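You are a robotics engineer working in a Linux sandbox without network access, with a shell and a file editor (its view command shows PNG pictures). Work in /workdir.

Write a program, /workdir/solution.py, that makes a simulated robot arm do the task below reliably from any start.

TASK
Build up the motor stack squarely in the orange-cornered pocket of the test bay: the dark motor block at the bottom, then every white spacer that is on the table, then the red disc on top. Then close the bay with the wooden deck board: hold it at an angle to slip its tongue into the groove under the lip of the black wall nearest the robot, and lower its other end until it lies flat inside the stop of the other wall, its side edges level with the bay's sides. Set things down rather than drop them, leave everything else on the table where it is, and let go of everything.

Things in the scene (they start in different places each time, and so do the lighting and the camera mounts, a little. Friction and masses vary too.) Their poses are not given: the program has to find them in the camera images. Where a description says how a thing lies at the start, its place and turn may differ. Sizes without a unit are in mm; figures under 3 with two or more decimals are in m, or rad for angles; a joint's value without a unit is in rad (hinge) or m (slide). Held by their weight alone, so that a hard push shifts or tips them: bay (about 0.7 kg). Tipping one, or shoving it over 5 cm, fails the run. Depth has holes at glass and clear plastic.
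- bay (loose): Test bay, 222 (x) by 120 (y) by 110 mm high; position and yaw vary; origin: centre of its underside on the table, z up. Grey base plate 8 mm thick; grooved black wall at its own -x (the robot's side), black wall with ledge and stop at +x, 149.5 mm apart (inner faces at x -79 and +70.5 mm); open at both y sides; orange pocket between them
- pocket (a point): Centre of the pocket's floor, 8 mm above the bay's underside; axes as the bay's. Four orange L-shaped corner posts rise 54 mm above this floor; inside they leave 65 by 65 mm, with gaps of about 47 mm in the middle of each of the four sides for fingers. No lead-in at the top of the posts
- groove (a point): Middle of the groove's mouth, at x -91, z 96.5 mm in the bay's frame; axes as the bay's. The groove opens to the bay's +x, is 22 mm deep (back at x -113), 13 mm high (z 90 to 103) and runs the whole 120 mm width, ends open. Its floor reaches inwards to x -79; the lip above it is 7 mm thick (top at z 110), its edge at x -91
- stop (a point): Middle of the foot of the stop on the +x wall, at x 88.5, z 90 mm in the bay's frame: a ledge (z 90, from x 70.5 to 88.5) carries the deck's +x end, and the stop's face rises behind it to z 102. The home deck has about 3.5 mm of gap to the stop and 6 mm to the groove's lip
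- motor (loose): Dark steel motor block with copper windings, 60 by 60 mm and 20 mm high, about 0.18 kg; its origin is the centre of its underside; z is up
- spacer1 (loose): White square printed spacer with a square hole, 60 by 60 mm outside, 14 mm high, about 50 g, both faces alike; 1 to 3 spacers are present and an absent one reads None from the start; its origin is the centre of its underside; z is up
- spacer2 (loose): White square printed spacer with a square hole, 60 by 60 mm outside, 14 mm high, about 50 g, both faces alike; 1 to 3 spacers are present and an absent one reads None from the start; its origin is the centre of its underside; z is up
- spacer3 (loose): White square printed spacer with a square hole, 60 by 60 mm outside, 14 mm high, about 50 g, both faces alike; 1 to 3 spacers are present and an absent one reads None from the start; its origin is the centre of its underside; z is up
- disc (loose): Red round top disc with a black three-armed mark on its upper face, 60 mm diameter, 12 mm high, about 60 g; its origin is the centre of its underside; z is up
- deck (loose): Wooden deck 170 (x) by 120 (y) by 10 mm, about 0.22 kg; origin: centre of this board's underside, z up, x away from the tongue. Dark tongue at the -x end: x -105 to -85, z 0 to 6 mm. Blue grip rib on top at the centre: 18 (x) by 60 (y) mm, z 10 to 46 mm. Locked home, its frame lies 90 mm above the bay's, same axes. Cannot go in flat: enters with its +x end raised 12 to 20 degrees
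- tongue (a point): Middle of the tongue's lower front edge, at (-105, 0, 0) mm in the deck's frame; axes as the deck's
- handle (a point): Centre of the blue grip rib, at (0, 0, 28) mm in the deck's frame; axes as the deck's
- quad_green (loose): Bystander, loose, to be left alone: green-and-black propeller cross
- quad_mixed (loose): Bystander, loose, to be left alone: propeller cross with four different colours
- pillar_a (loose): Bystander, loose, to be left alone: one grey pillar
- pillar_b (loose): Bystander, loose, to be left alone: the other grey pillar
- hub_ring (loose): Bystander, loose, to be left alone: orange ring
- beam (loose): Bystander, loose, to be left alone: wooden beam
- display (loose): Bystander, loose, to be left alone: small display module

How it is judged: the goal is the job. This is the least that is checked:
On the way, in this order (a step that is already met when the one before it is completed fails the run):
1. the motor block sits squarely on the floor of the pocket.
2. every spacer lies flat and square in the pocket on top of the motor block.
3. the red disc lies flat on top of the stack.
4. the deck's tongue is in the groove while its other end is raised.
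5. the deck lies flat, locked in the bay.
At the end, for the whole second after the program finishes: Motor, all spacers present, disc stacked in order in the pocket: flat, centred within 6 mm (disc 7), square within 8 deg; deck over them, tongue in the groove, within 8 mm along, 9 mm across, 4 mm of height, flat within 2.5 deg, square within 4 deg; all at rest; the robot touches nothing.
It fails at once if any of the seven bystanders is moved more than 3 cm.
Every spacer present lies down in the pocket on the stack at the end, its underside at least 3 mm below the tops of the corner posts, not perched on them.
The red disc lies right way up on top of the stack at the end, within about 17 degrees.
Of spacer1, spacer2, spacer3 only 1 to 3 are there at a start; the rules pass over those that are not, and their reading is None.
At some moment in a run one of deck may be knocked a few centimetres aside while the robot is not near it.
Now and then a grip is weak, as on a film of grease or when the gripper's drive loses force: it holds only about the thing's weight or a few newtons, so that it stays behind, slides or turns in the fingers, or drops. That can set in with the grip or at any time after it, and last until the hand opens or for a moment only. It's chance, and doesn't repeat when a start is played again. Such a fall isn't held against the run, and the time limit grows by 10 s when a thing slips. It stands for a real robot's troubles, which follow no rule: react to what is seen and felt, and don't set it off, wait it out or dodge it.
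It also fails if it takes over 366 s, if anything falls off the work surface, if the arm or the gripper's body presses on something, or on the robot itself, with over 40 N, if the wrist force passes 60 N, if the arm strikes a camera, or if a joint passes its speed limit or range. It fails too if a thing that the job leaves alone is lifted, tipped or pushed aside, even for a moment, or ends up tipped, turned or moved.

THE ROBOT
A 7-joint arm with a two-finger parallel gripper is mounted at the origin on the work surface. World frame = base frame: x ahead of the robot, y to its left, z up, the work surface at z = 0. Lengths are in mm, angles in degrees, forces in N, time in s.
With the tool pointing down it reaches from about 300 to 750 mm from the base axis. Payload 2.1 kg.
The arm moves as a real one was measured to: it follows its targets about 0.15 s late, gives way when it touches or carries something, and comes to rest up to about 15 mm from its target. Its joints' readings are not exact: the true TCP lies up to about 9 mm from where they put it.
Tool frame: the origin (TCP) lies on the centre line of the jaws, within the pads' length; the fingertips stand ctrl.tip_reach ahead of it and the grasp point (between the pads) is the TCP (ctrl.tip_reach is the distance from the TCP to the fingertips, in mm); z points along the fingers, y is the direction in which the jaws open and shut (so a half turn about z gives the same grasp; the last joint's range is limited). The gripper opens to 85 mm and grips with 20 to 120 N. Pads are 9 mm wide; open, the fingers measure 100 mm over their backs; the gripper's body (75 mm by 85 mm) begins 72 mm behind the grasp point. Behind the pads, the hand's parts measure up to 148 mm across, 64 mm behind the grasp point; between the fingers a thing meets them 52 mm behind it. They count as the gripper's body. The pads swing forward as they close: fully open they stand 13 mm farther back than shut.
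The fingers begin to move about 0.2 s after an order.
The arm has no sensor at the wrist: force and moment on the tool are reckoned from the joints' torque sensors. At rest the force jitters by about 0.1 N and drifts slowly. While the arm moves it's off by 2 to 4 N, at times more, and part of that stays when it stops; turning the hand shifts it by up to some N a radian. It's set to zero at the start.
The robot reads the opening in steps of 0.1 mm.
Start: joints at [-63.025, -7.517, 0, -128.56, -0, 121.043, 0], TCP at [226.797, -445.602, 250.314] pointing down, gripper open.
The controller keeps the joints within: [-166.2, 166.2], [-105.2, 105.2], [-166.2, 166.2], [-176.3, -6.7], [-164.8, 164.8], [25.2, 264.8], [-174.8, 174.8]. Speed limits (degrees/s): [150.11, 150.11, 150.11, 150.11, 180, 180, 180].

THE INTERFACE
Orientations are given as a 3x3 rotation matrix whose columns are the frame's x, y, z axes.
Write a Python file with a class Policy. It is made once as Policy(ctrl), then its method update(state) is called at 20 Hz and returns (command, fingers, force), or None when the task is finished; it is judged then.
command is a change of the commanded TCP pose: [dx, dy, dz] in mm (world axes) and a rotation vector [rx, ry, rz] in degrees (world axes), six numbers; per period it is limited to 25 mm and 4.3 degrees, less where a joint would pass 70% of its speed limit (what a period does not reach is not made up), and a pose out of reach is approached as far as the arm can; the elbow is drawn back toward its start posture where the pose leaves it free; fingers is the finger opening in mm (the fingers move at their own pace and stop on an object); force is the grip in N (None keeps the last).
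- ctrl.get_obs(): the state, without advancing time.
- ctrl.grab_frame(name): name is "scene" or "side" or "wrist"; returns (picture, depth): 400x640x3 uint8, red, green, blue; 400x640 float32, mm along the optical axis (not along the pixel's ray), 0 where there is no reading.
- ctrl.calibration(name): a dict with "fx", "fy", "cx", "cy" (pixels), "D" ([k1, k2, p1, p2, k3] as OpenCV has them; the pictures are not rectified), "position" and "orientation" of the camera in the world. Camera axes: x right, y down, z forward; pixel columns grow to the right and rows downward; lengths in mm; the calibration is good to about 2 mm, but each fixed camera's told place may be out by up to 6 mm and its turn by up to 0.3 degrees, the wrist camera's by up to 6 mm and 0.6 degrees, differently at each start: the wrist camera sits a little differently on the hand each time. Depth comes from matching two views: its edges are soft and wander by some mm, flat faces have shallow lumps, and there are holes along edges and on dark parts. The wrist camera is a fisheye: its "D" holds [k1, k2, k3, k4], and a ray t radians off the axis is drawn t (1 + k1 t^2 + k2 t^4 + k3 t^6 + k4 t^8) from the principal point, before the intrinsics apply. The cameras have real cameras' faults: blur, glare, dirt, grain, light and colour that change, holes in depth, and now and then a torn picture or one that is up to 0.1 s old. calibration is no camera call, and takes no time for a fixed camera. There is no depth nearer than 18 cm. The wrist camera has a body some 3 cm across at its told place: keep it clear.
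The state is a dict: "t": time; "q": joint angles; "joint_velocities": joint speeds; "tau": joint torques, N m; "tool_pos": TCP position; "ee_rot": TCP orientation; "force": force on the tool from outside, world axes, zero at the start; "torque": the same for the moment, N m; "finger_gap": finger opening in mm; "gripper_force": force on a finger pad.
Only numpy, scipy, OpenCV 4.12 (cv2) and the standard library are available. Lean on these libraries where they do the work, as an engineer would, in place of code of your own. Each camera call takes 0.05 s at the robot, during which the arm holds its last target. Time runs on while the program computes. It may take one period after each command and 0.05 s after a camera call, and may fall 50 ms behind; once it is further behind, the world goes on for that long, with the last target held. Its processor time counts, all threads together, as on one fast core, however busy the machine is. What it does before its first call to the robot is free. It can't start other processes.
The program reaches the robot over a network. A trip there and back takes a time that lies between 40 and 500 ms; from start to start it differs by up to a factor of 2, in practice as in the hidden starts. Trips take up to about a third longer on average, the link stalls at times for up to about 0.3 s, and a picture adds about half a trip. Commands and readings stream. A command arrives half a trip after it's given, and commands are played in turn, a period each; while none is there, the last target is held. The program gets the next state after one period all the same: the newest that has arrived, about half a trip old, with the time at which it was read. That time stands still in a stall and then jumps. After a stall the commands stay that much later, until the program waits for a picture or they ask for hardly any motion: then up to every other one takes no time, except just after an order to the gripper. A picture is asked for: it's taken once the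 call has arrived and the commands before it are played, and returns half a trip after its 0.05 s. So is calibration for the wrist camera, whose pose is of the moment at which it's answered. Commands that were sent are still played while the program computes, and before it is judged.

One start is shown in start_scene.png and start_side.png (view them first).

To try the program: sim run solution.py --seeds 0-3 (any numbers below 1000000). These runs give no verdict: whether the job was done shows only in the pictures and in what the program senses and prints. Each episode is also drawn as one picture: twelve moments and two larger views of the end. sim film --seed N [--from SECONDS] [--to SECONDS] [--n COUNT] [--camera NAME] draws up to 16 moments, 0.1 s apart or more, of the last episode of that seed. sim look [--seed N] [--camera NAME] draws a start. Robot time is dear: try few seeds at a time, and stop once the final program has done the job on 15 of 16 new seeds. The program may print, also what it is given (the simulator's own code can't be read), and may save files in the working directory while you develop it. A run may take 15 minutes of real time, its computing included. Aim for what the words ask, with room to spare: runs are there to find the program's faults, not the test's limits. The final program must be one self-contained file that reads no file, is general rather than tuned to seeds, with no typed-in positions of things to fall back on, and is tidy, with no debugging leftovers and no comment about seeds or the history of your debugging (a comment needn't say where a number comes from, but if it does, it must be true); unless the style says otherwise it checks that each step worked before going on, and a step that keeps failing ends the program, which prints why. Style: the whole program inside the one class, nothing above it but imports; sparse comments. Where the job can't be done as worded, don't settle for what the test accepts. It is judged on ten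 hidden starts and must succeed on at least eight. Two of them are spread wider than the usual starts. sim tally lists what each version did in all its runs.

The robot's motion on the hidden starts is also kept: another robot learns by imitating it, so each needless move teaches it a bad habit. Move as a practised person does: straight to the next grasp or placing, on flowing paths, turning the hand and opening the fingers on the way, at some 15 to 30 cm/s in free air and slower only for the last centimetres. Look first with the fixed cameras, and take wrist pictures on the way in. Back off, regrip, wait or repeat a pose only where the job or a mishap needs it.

View /workdir/start_scene.png

View /workdir/start_side.png

```bash
cd /workdir; ls -la; sim --help; sim run --help; sim look --help; sim film --help; nproc; python3 -c "import numpy,scipy,cv2,sys;print(sys.version,numpy.__version__,scipy.__version__)"; python3 -c "import matplotlib"
```

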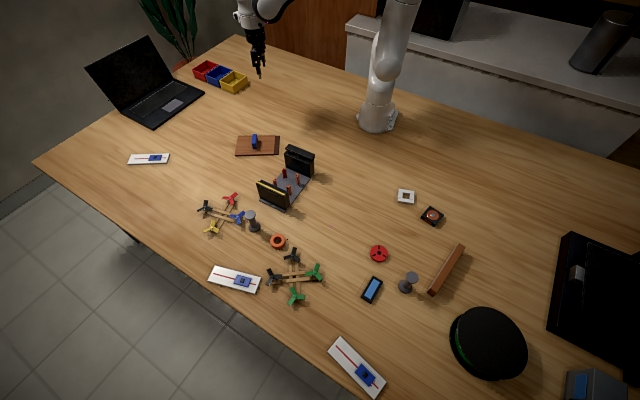

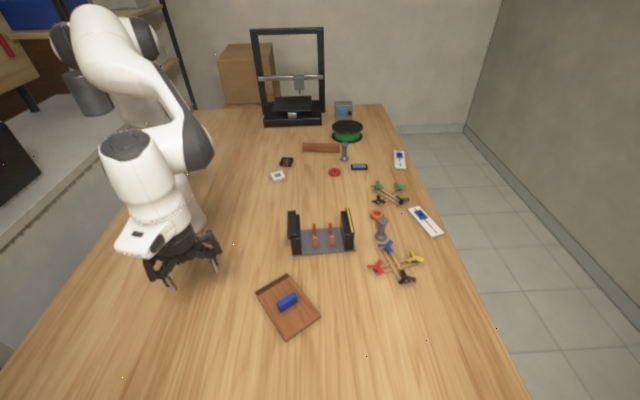

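```text
total 604
drwxr-xr-x  3 agent agent   4096 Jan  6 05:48 .
drwxr-xr-x 23 root  root    4096 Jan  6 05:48 ..
drwxr-xr-x  2 agent agent   4096 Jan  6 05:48 pics
-rw-r--r--  1 agent agent 325216 Jan  1  1970 start_scene.png
-rw-r--r--  1 agent agent 276245 Jan  1  1970 start_side.png
usage: sim [-h] {run,look,film,tally} ...

positional arguments:
  {run,look,film,tally}

options:
  -h, --help            show this help message and exit
usage: sim run [-h] [--seeds SEEDS] [--film] program

positional arguments:
  program

options:
  -h, --help     show this help message and exit
  --seeds SEEDS
  --film
usage: sim look [-h] [--seed SEED] [--camera CAMERA]

options:
  -h, --help       show this help message and exit
  --seed SEED
  --camera CAMERA
usage: sim film [-h] [--seed SEED] [--from START] [--to STOP] [--n N]
                [--camera CAMERA]

options:
  -h, --help       show this help message and exit
  --seed SEED
  --from START
  --to STOP
  --n N
  --camera CAMERA
4
3.13.15 (main, Aug  5 2026, 12:25:43) [GCC 15.3.0] 2.3.5 1.16.1
Traceback (most recent call last):
  File "<string>", line 1, in <module>
    import matplotlib
ModuleNotFoundError: No module named 'matplotlib'
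```

```bash
cd /workdir; mkdir -p data; cat > cap.py <<'E'
import numpy as np, pickle, time, os
class Policy:
    def __init__(s, ctrl):
        s.c=ctrl
    def update(s, st):
        d={'st':st}
        for n in ('scene','side','wrist'):
            d[n]=[s.c.grab_frame(n) for _ in range(2)]
            d[n+'_cal']=s.c.calibration(n)
            print(n,d[n+'_cal'], s.c.get_obs()['t'])
        print(st, s.c.tip_reach, [a for a in dir(s.c) if not a.startswith('_')])
        fn='/workdir/data/cap_%d.pkl'%int(time.time()*1000)
        print(fn)
        pickle.dump(d,open(fn,'wb'))
        return None
E
time sim run cap.py --seeds 0-1; ls data pics
```

```text
seed 0: ran (3.22 s)
  peaks (forces smoothed over 0.04 s; joint_speed as a share of its limit): {'wrist_N': 0.06, 'joint_speed': 0.0}
  printed:
    scene {'fx': 291.7277777777778, 'fy': 291.7277777777778, 'cx': 318.5, 'cy': 200.09444444444443, 'D': array([0., 0., 0., 0., 0.]), 'position': array([1058.72347736,  351.33776343,  966.37584659]), 'orientation': array([[-0.50663654,  0.71911191, -0.47560222],
           [ 0.86212925,  0.4272009 , -0.27245652],
           [ 0.00725097, -0.54806701, -0.836403  ]])} 0.5167
    side {'fx': 293.47222222222223, 'fy': 293.47222222222223, 'cx': 327.0388888888889, 'cy': 193.57222222222222, 'D': array([0., 0., 0., 0., 0.]), 'position': array([ 515.67256334, -854.5725767 ,  775.68904728]), 'orientation': array([[ 0.99851654, -0.02716325,  0.04718975],
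           [-0.05397915, -0.60746545,  0.79250992],
           [ 0.007139  , -0.79388153, -0.60803055]])} 1.1
    wrist {'fx': 152.5, 'fy': 152.2, 'cx': 320.5, 'cy': 197.15, 'D': array([ 0.1013, -0.0175,  0.    ,  0.    ]), 'position': array([ 169.15814764, -388.22269754,  401.09039182]), 'orientation': array([[ 0.8902628 ,  0.43886996,  0.12175921],
           [ 0.45544612, -0.85727543, -0.24009929],
           [-0.00099119,  0.26920622, -0.96308205]])} 1.8417
    {'t': 0.0, 'q': array([-6.30255193e+01, -7.35903358e+00,  2.82375240e-04, -1.28549790e+02,
           -1.92044639e-05,  1.21049480e+02,  2.76777452e-04]), 'joint_velocities': array([-0.07939449, -0.01704583, -0.06456493,  0.0013441 ,  0.02771115,
            0.12655094,  0.01585053]), 'tau': array([-8.10352819e-03, -2.70900297e+01, -1.21775735e-01,  2.35026894e+01,
            6.80816112e-01,  2.47971213e+00, -5.67960199e-02]), 'tool_pos': array([ 226.74156775, -445.49067154,  249.0271813 ]), 'ee_rot': array([[ 4.53592429e-01, -8.91208537e-01, -1.11926439e-03],
           [-8.91205829e-01, -4.53593810e-01,  2.19704956e-03],
           [-2.46572072e-03,  9.29899812e-07, -9.99996960e-01]]), 'force': array([0., 0., 0.]), 'torque': array([-0.00177499, -0.00114813, -0.00266987]), 'gripper_force': 0.0, 'finger_gap': 85.422} 19.0 ['MotionError', 'calibration', 'get_obs', 'grab_frame', 'tip_reach']
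    /workdir/data/cap_1799215012642.pkl
seed 1: ran (3.13 s)
  peaks (forces smoothed over 0.04 s; joint_speed as a share of its limit): {'wrist_N': 0.06, 'joint_speed': 0.0}
  printed:
    scene {'fx': 291.7277777777778, 'fy': 291.7277777777778, 'cx': 318.5, 'cy': 200.09444444444443, 'D': array([0., 0., 0., 0., 0.]), 'position': array([1061.51689828,  329.92399868,  928.00127583]), 'orientation': array([[-0.46349162,  0.73721379, -0.49162114],
           [ 0.88608294,  0.38917735, -0.25178962],
           [ 0.00570503, -0.55231948, -0.83361301]])} 0.4833
    side {'fx': 293.47222222222223, 'fy': 293.47222222222223, 'cx': 327.0388888888889, 'cy': 193.57222222222222, 'D': array([0., 0., 0., 0., 0.]), 'position': array([ 515.23925999, -840.24366967,  790.10739426]), 'orientation': array([[ 0.99689377, -0.06415935,  0.04567706],
           [-0.07555408, -0.61533536,  0.7846362 ],
           [-0.02223503, -0.78565003, -0.61827149]])} 1.0417
    wrist {'fx': 152.5, 'fy': 152.2, 'cx': 320.5, 'cy': 197.15, 'D': array([ 0.1013, -0.0175,  0.    ,  0.    ]), 'position': array([ 169.15521128, -388.22375585,  401.09394824]), 'orientation': array([[ 0.89026268,  0.43887017,  0.12175934],
           [ 0.45544635, -0.8572753 , -0.24009932],
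           [-0.00099116,  0.26920631, -0.96308202]])} 1.7583
    {'t': 0.0, 'q': array([-6.30253386e+01, -7.35886798e+00,  3.03788960e-05, -1.28549969e+02,
            3.18398780e-05,  1.21049958e+02, -8.03809867e-05]), 'joint_velocities': array([-0.06843383,  0.01079033,  0.07843821,  0.06618684,  0.03711986,
            0.06965654,  0.03732447]), 'tau': array([-6.89596200e-03, -2.70810442e+01, -1.17456106e-01,  2.35133855e+01,
            6.88820228e-01,  2.48316317e+00, -5.69367077e-02]), 'tool_pos': array([ 226.74159284, -445.49156699,  249.02502546]), 'ee_rot': array([[ 4.53596502e-01, -8.91206466e-01, -1.11703059e-03],
           [-8.91203762e-01, -4.53597877e-01,  2.19559186e-03],
           [-2.46340837e-03, -4.10924270e-07, -9.99996966e-01]]), 'force': array([0., 0., 0.]), 'torque': array([ 0.00263465, -0.00602797,  0.00178343]), 'gripper_force': 0.0, 'finger_gap': 85.422} 19.0 ['MotionError', 'calibration', 'get_obs', 'grab_frame', 'tip_reach']
    /workdir/data/cap_1799215012447.pkl
2 run
data:
cap_1799215012447.pkl
cap_1799215012642.pkl

pics:

real	0m11.053s
user	0m0.038s
sys	0m0.017s
```

```bash
cd /workdir; mv data/cap_1799215012642.pkl data/s0.pkl; mv data/cap_1799215012447.pkl data/s1.pkl; cat > v.py <<'E'
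import pickle,cv2,numpy as np
def cloud(d,c):
    v,u=np.mgrid[:400,:640]
    P=np.stack([(u-c['cx'])/c['fx']*d,(v-c['cy'])/c['fy']*d,d],-1)
    return P@c['orientation'].T+c['position']
d=pickle.load(open('data/s1.pkl','rb'))
rows=[]
for n,(x0,y0) in (('scene',(180,100)),('side',(180,130))):
    im,de=d[n][0]; P=cloud(de,d[n+'_cal'])
    h=cv2.applyColorMap(np.clip((P[...,2]+15)*4,0,255).astype(np.uint8),cv2.COLORMAP_TURBO); h[de==0]=0
    rows.append(np.hstack([cv2.resize(a[y0:y0+220,x0:x0+320],None,fx=3,fy=3,interpolation=cv2.INTER_CUBIC) for a in (im[...,::-1],h)]))
cv2.imwrite('pics/a.png',np.vstack(rows))
im,de=d['wrist'][0]
cv2.imwrite('pics/b.png',np.hstack([im[...,::-1],cv2.applyColorMap(np.clip(de/3,0,255).astype(np.uint8),cv2.COLORMAP_TURBO)]))
E
python3 v.py; for s in 2 3 4 5 6 7; do sim look --seed $s --camera scene; done; ls pics
```

View /workdir/pics/a.png

View /workdir/pics/b.png

```text
picture: /workdir/pics/look_1.png
picture: /workdir/pics/look_2.png
picture: /workdir/pics/look_3.png
picture: /workdir/pics/look_4.png
picture: /workdir/pics/look_5.png
picture: /workdir/pics/look_6.png
a.png
b.png
look_1.png
look_2.png
look_3.png
look_4.png
look_5.png
look_6.png
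```

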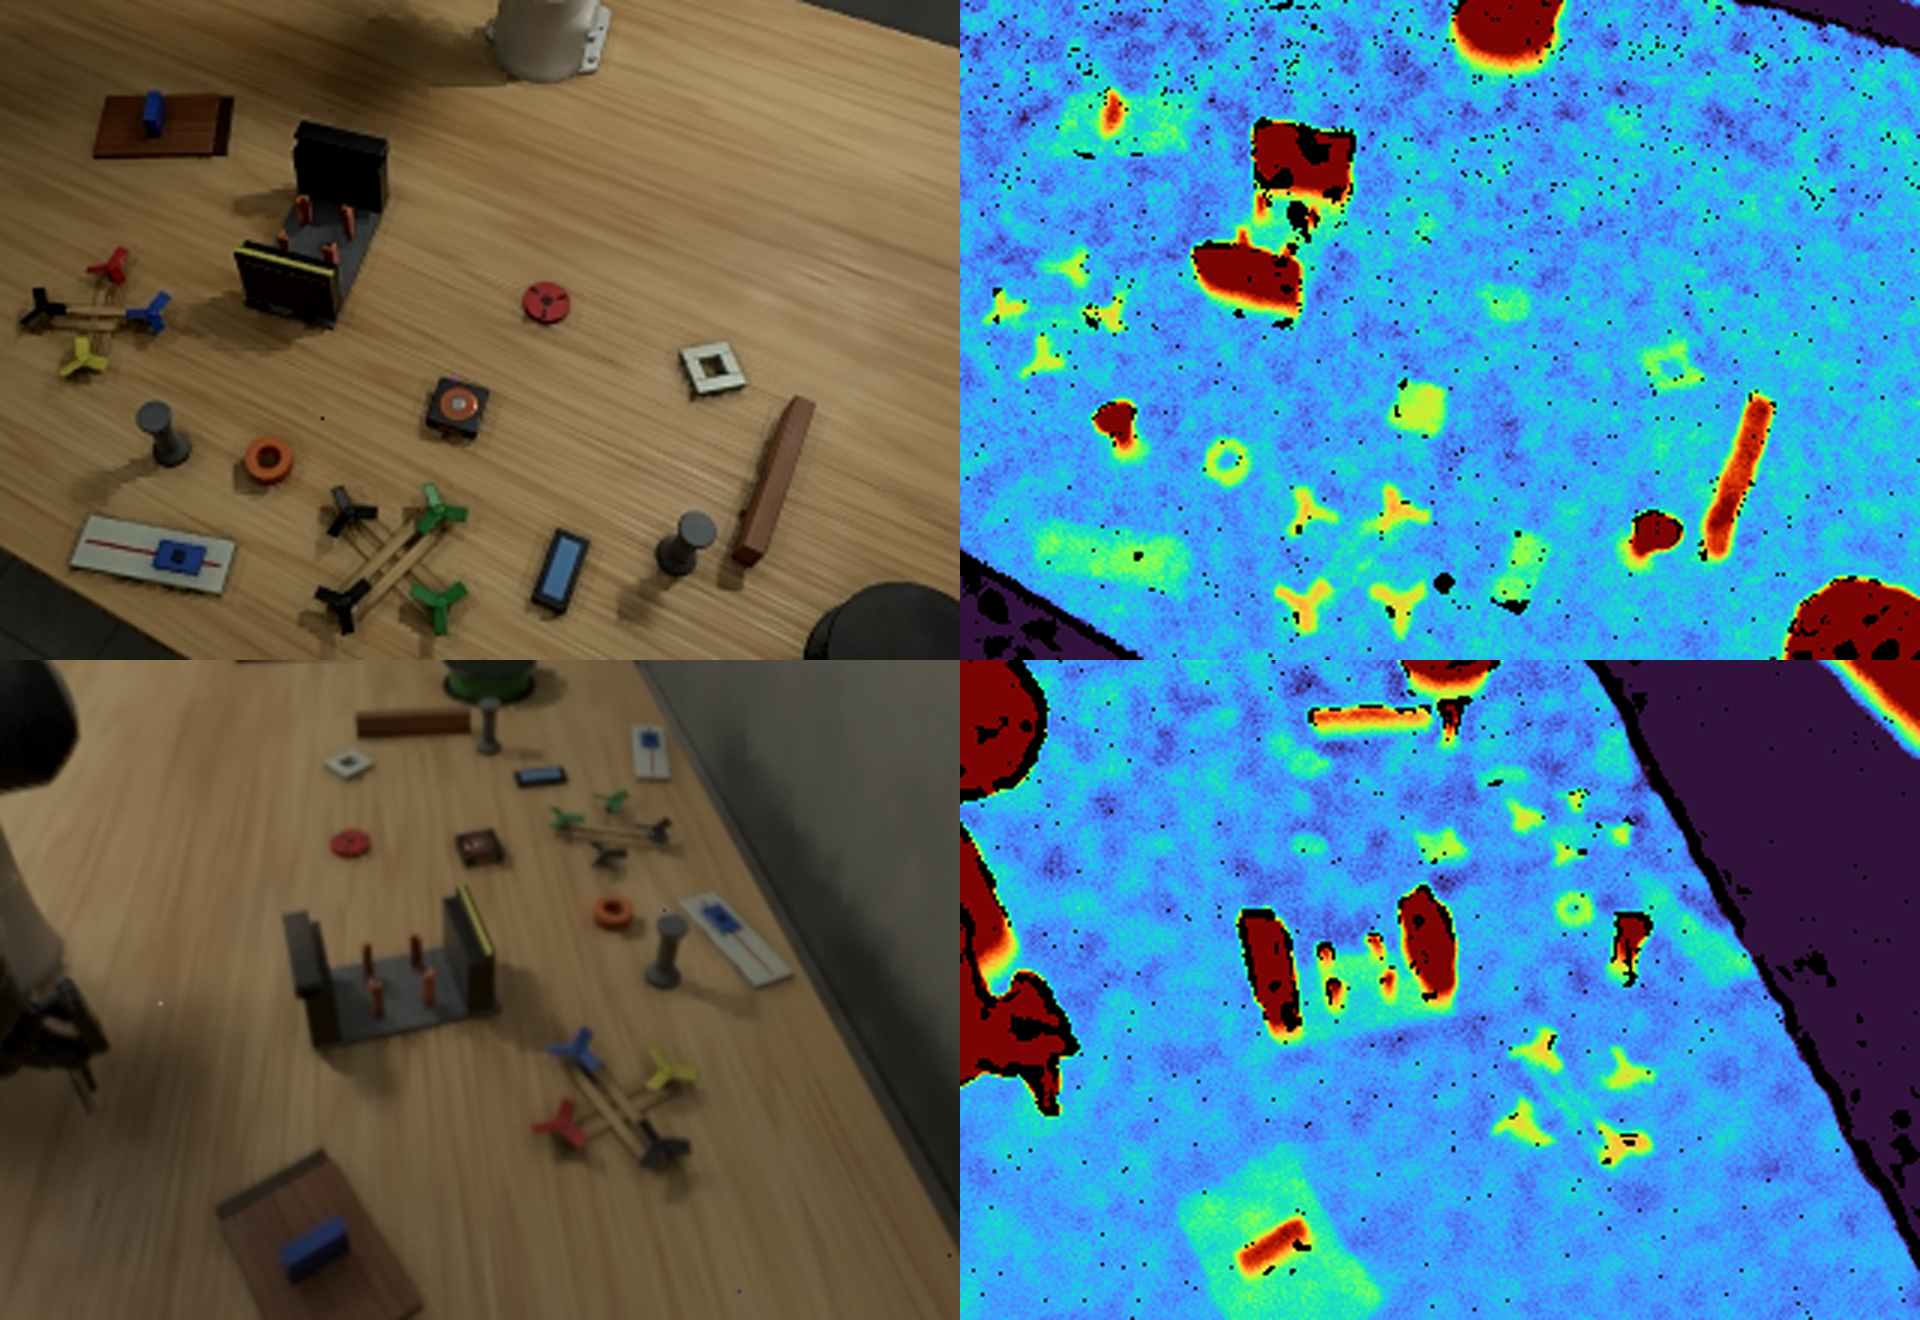

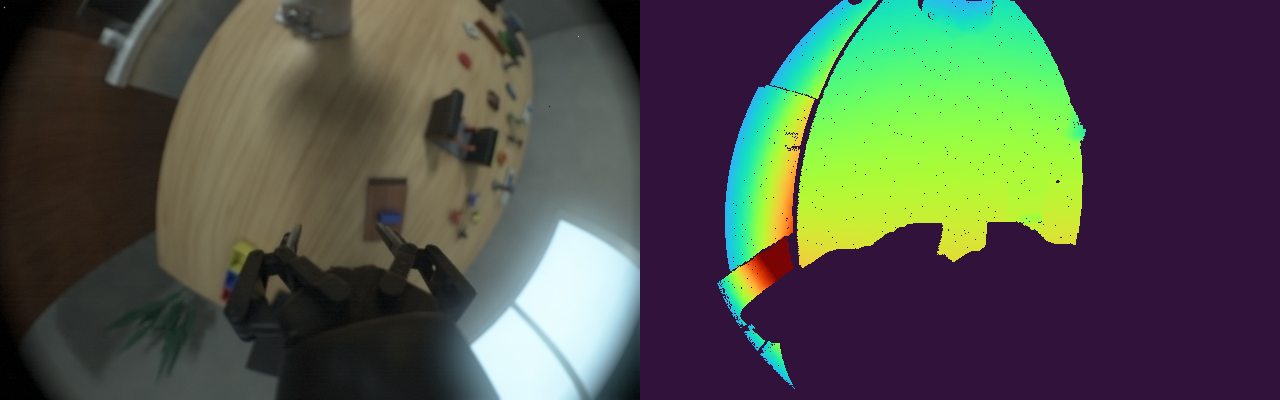

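```bash
cd /workdir; python3 -c "
import cv2,numpy as np
ims=[cv2.imread(f'pics/look_{i}.png') for i in range(1,7)]
print(ims[0].shape)
ims=[cv2.resize(i[90:330,170:490],None,fx=2,fy=2,interpolation=cv2.INTER_CUBIC) for i in ims]
cv2.imwrite('pics/a.png',np.vstack([np.hstack(ims[:3]),np.hstack(ims[3:])]))
import pickle
d=pickle.load(open('data/s1.pkl','rb'));s=d['st'];c=d['wrist_cal']
print(s['ee_rot'].T@(c['position']-s['tool_pos']));print(s['ee_rot'].T@c['orientation'])
"
```

View /workdir/pics/a.png

```text
(400, 640, 3)
[ -77.53287781   25.34473557 -151.87839889]
[[-2.07302610e-03  9.62413778e-01  2.71579495e-01]
 [-9.99997355e-01 -2.26579120e-03  3.96230392e-04]
 [ 9.96680017e-04 -2.71577955e-01  9.62415929e-01]]
```

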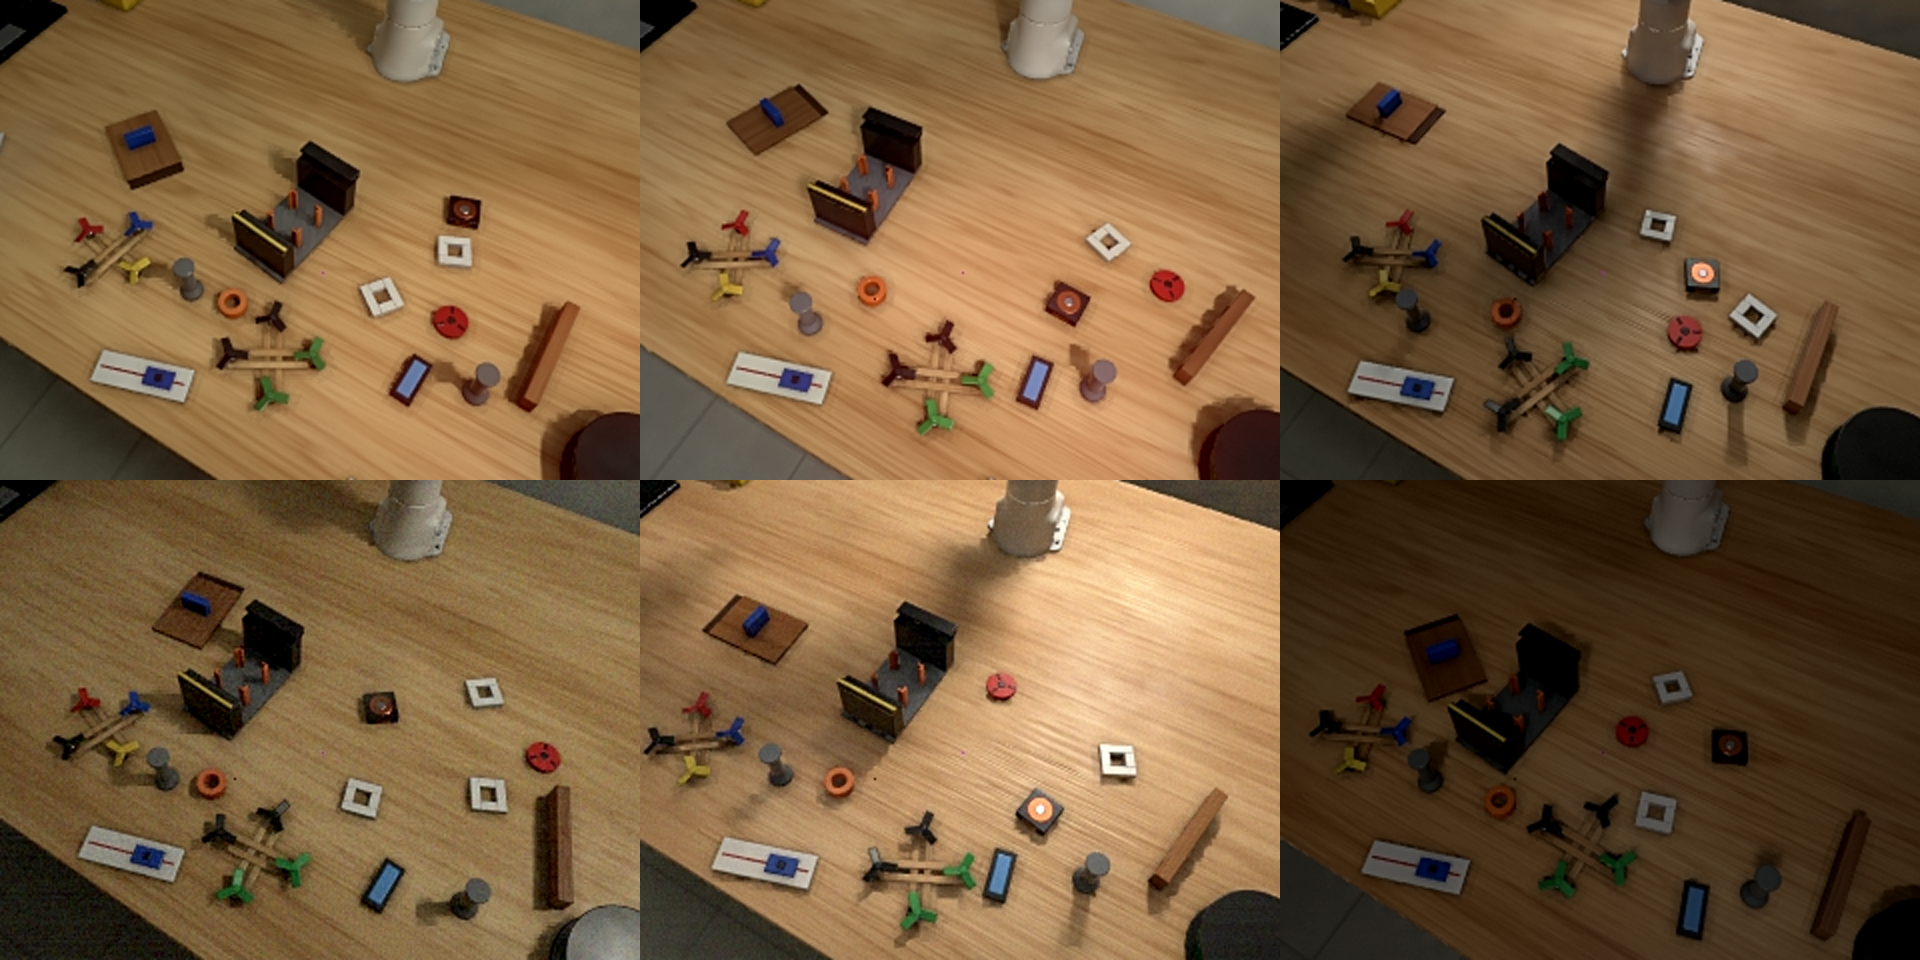

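```bash
cd /workdir; cat > cap.py <<'E'
import numpy as np, pickle, time, os
class Policy:
    def __init__(s, ctrl):
        s.c=ctrl
    def update(s, st):
        d={'st':st}
        for n in ('scene','side','wrist'):
            d[n]=[s.c.grab_frame(n)]
            d[n+'_cal']=s.c.calibration(n)
        fn='/workdir/data/cap_%s.pkl'%os.urandom(4).hex()
        print('FILE',fn)
        pickle.dump(d,open(fn,'wb'))
        return None
E
cat > run.py <<'E'
import sys,subprocess,re,os
prog,seeds,pre=sys.argv[1:4]
o=subprocess.run(['sim','run',prog,'--seeds',seeds],capture_output=True,text=True); t=o.stdout+o.stderr
for l in t.splitlines():
    m=re.match(r'seed (\d+)',l)
    if m: seed=m.group(1)
    m=re.search(r'FILE (\S+)',l)
    if m and os.path.exists(m.group(1)): os.rename(m.group(1),f'data/{pre}{seed}.pkl')
    else: print(l)
E
python3 run.py cap.py 2-15 s | tail -3
cat > dyn.py <<'E'
import numpy as np, pickle, os
from scipy.spatial.transform import Rotation as Rot
class Policy:
    def __init__(s, ctrl):
        s.c=ctrl; s.g=s.run(); s.log=[]
        st=ctrl.get_obs(); s.p=st['tool_pos'].copy(); s.R=st['ee_rot'].copy()
    def move(s,p,yaw,T,hold):
        R=Rot.from_euler('z',yaw,degrees=True).as_matrix()@np.diag([1,-1,-1.])
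        dp=np.array(p)-s.p; dr=Rot.from_matrix(R@s.R.T).as_rotvec(degrees=True)
        u=np.linspace(0,1,int(T*20)+1); u=u**3*(10-15*u+6*u*u)
        for d in list(np.diff(u))+[0]*int(hold*20):
            s.p=s.p+dp*d; s.R=Rot.from_rotvec(dr*d,degrees=True).as_matrix()@s.R
            yield np.r_[dp*d,dr*d]
    def run(s):
        yield from s.move([480,-50,250],0,2.5,1.5)
        yield from s.move([450,300,250],40,2,1.5)
        yield from s.move([450,300,150],40,1,1.5)
        yield from s.move([480,-50,250],0,2,1.5)
        yield from s.move([480,-50,180],0,1,1.5)
        for d in ([20,0,0],[-20,0,0],[0,20,0],[0,-20,0],[0,0,20],[0,0,-20]):
            yield from s.move(s.p+d,0,2,.6)
        yield from s.move(s.p,6,2,.6)
        yield from s.move(s.p,0,2,.6)
    def update(s, st):
        s.log.append((st,s.p.copy(),s.R.copy()))
        c=next(s.g,None)
        if c is None:
            fn='/workdir/data/cap_%s.pkl'%os.urandom(4).hex(); print('FILE',fn); pickle.dump(s.log,open(fn,'wb')); return None
        return c,85,40
E
python3 run.py dyn.py 0-1 dyn
cat > plot.py <<'E'
import cv2,numpy as np
def plot(panels,fn,W=1800,H=230):
    out=[]
    cols=[(0,0,220),(0,150,0),(220,0,0),(0,160,220),(200,0,200),(160,160,0),(0,0,0)]
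    for name,t,Y in panels:
        Y=np.asarray(Y).reshape(len(t),-1); im=np.full((H,W,3),255,np.uint8); lo,hi=Y.min(),Y.max()+1e-6
        X=lambda a:(50+(a-t[0])/(t[-1]-t[0])*(W-60)); F=lambda y:H-15-(y-lo)/(hi-lo)*(H-30)
        st=10**np.floor(np.log10((hi-lo)/2)); st*= 1 if (hi-lo)/st<8 else 2
        for y in np.arange(np.ceil(lo/st)*st,hi,st):
            cv2.line(im,(50,int(F(y))),(W,int(F(y))),(220,)*3); cv2.putText(im,'%g'%round(y,3),(2,int(F(y))+4),0,.4,(0,0,0))
        for x in np.arange(np.ceil(t[0]),t[-1],1):
            cv2.line(im,(int(X(x)),0),(int(X(x)),H),(230,)*3); cv2.putText(im,'%d'%x,(int(X(x)),H-2),0,.35,(0,0,0))
        for k in range(Y.shape[1]): cv2.polylines(im,[np.c_[X(np.asarray(t)),F(Y[:,k])].astype(np.int32)],False,cols[k%7],1,cv2.LINE_AA)
        cv2.putText(im,name,(60,14),0,.5,(0,0,0)); out.append(im)
    cv2.imwrite(fn,np.vstack(out))
E
python3 -c "
import pickle,numpy as np
from plot import plot
from scipy.spatial.transform import Rotation as Rot
P=[]
for s in (0,1):
    L=pickle.load(open(f'data/dyn{s}.pkl','rb')); t=np.arange(len(L))*.05
    print(np.round(t-np.array([l[0]['t'] for l in L]),2)[::20])
    if s==0:P.append(('cmd vel',t,np.clip(np.gradient([l[1] for l in L],axis=0)*20,-50,50)))
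    P+=[('err',t,np.clip([l[0]['tool_pos']-l[1] for l in L],-15,15)),('rot',t,np.clip([Rot.from_matrix(l[0]['ee_rot']@l[2].T).as_rotvec(degrees=True) for l in L],-3,3)),('F',t,[l[0]['force'] for l in L])]
plot(P,'pics/a.png',H=200)"
```

View /workdir/pics/a.png

```text
  peaks (forces smoothed over 0.04 s; joint_speed as a share of its limit): {'wrist_N': 0.06, 'joint_speed': 0.0}
  printed:
14 run
seed 0: ran (38.22 s)
  peaks (forces smoothed over 0.04 s; joint_speed as a share of its limit): {'wrist_N': 1.17, 'joint_speed': 0.2}
  printed:
seed 1: ran (38.18 s)
  peaks (forces smoothed over 0.04 s; joint_speed as a share of its limit): {'wrist_N': 1.18, 'joint_speed': 0.2}
  printed:
seed 0 drawn, picture: /workdir/pics/film_18_0.png
seed 1 drawn, picture: /workdir/pics/film_18_1.png
2 run
[0.   0.08 0.08 0.08 0.08 0.08 0.08 0.08 0.08 0.07 0.08 0.08 0.08 0.08
 0.08 0.08 0.08 0.07 0.07 0.07 0.07 0.08 0.07 0.08 0.08 0.08 0.07 0.08
 0.07 0.07 0.07 0.08 0.07 0.08 0.08 0.08 0.08]
[0.   0.07 0.07 0.08 0.08 0.08 0.08 0.08 0.08 0.07 0.07 0.07 0.07 0.07
 0.07 0.07 0.07 0.07 0.07 0.07 0.07 0.07 0.07 0.07 0.07 0.07 0.07 0.07
 0.07 0.07 0.07 0.07 0.07 0.08 0.08 0.08 0.08]
```

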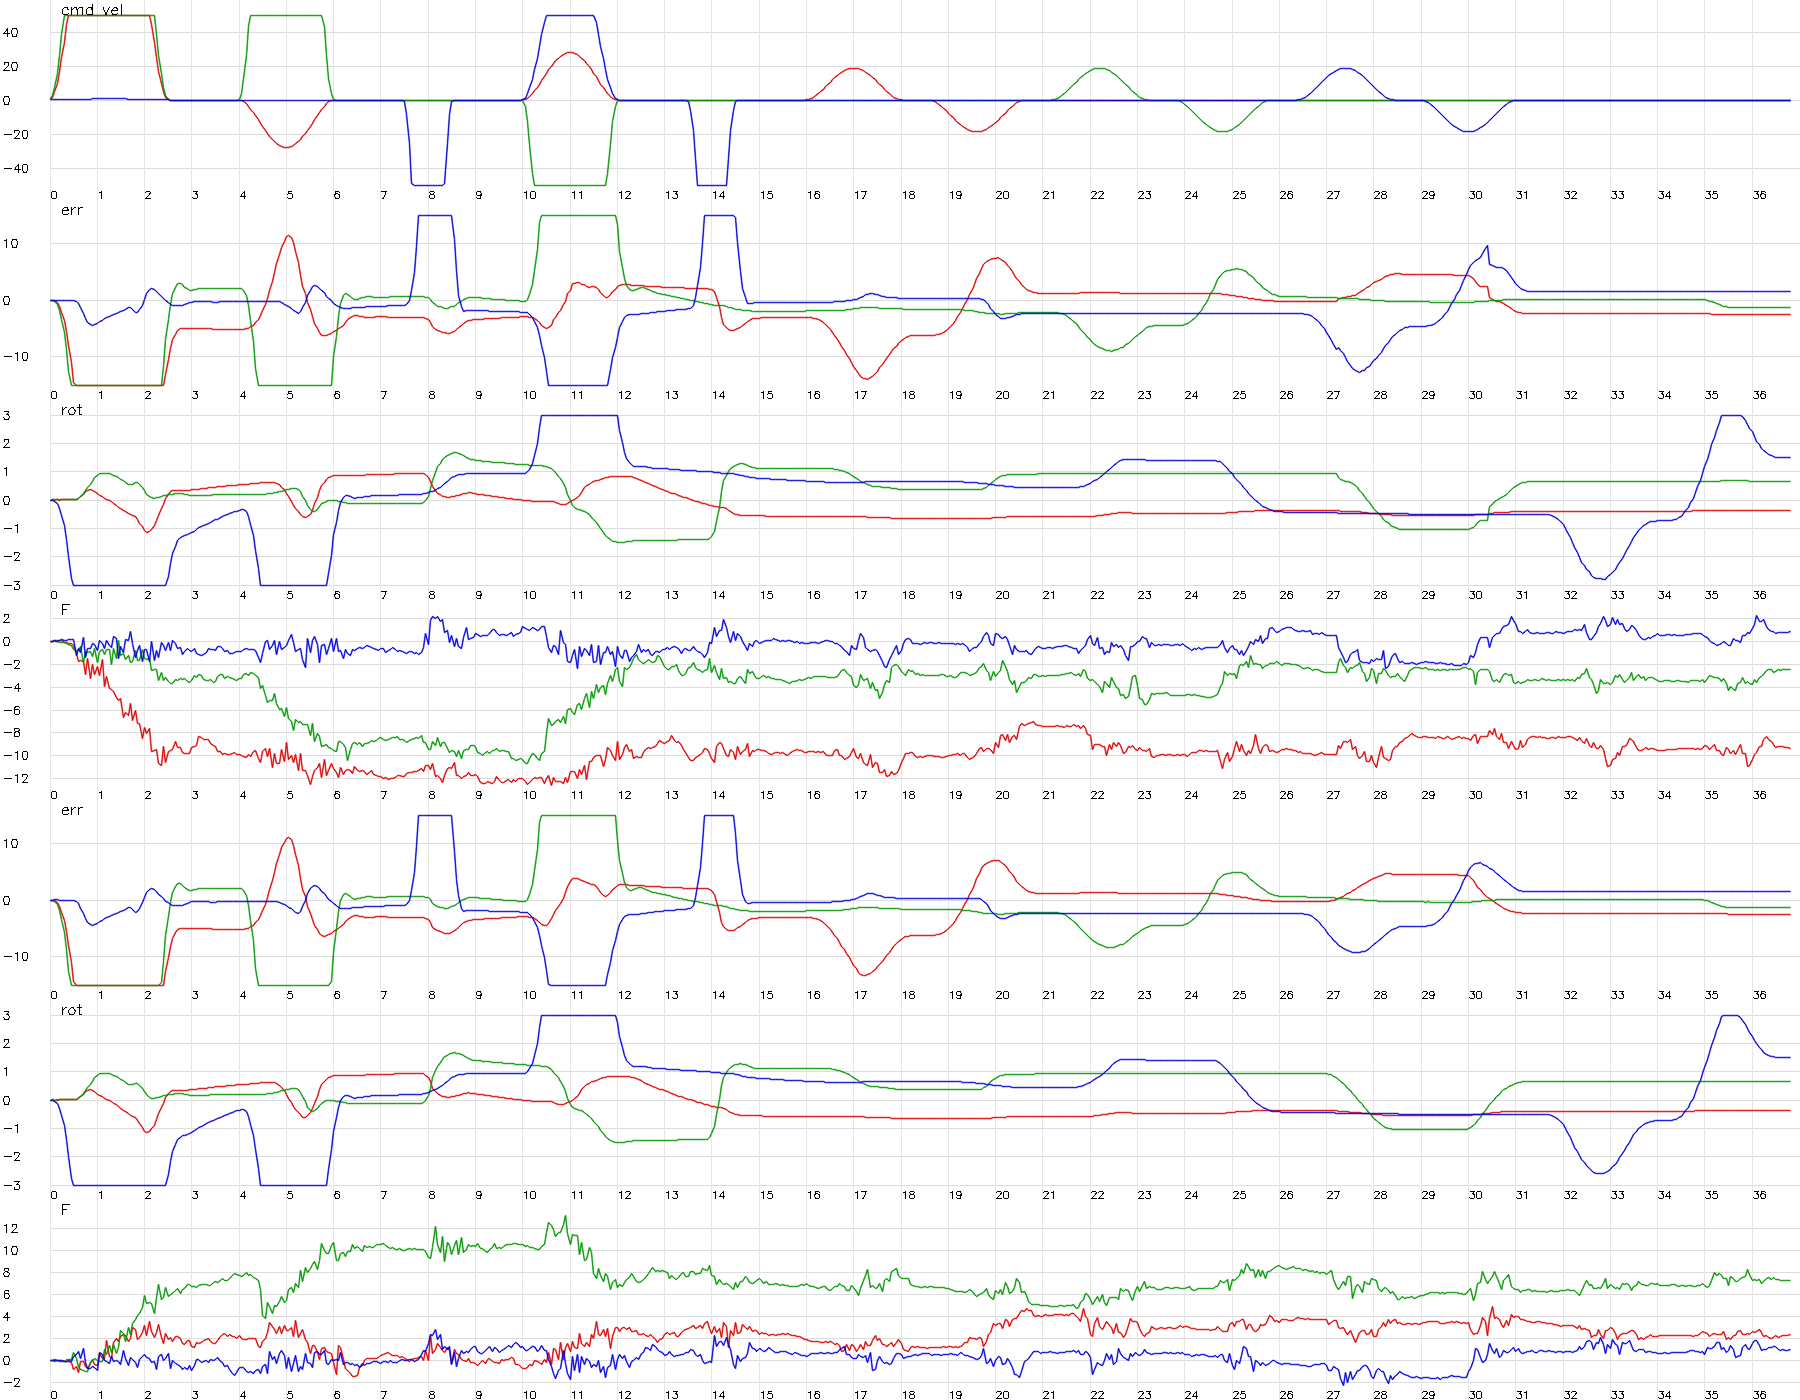

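```bash
cd /workdir; cat > kin.py <<'E'
import numpy as np
from scipy.spatial.transform import Rotation as Rot
DH=[(0,333,0),(0,0,-90),(0,316,90),(82.5,0,90),(-82.5,384,-90),(0,0,90),(88,0,90)]
def frames(q):
    T=np.eye(4);o=[]
    for (a,d,al),t in zip(DH,np.radians(q)):
        ca,sa,c,s=np.cos(np.radians(al)),np.sin(np.radians(al)),np.cos(t),np.sin(t)
        T=T@np.array([[c,-s,0,a],[s*ca,c*ca,-sa,-d*sa],[s*sa,c*sa,ca,d*ca],[0,0,0,1]]);o.append(T)
    return np.array(o)
def jac(q,p):
    F=frames(q);z=F[:,:3,2]
    return np.vstack([np.cross(z,p-F[:,:3,3]).T*np.pi/180,z.T])
E
python3 -c "
import pickle,numpy as np
from plot import plot
from kin import *
np.set_printoptions(precision=3,suppress=True)
L=pickle.load(open(f'data/dyn1.pkl','rb')); t=np.arange(len(L))*.05
for k in (0,100,300):
    s=L[k][0];T=np.eye(4);T[:3,:3]=s['ee_rot'];T[:3,3]=s['tool_pos'];print(np.linalg.inv(frames(s['q'])[-1])@T)
E=[];lag=5
for k in range(len(L)):
    s=L[k][0];_,p,R=L[max(k-lag,0)]
    E.append(np.linalg.pinv(jac(s['q'],s['tool_pos']))@np.r_[p-s['tool_pos'],Rot.from_matrix(R@s['ee_rot'].T).as_rotvec(degrees=True)])
E=np.clip(E,-3,3);V=np.clip([l[0]['joint_velocities'] for l in L],-8,8);Q=np.array([l[0]['q'] for l in L])
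plot([('e 2 4 6',t,E[:,[1,3,5]]),('v',t,V[:,[1,3,5]]),('e 1 3 5 7',t,E[:,[0,2,4,6]]),('v',t,V[:,[0,2,4,6]]),('q3 5',t,Q[:,[2,4]])],'pics/a.png',H=270)"
```

View /workdir/pics/a.png

```text
[[  1.     -0.      0.     -0.   ]
 [  0.      1.     -0.     -0.   ]
 [ -0.      0.      1.    279.426]
 [  0.      0.      0.      1.   ]]
[[  1.      0.      0.      0.   ]
 [ -0.      1.     -0.     -0.   ]
 [ -0.      0.      1.    279.426]
 [  0.      0.      0.      1.   ]]
[[  1.     -0.      0.      0.   ]
 [  0.      1.     -0.     -0.   ]
 [ -0.      0.      1.    279.426]
 [  0.      0.      0.      1.   ]]
```

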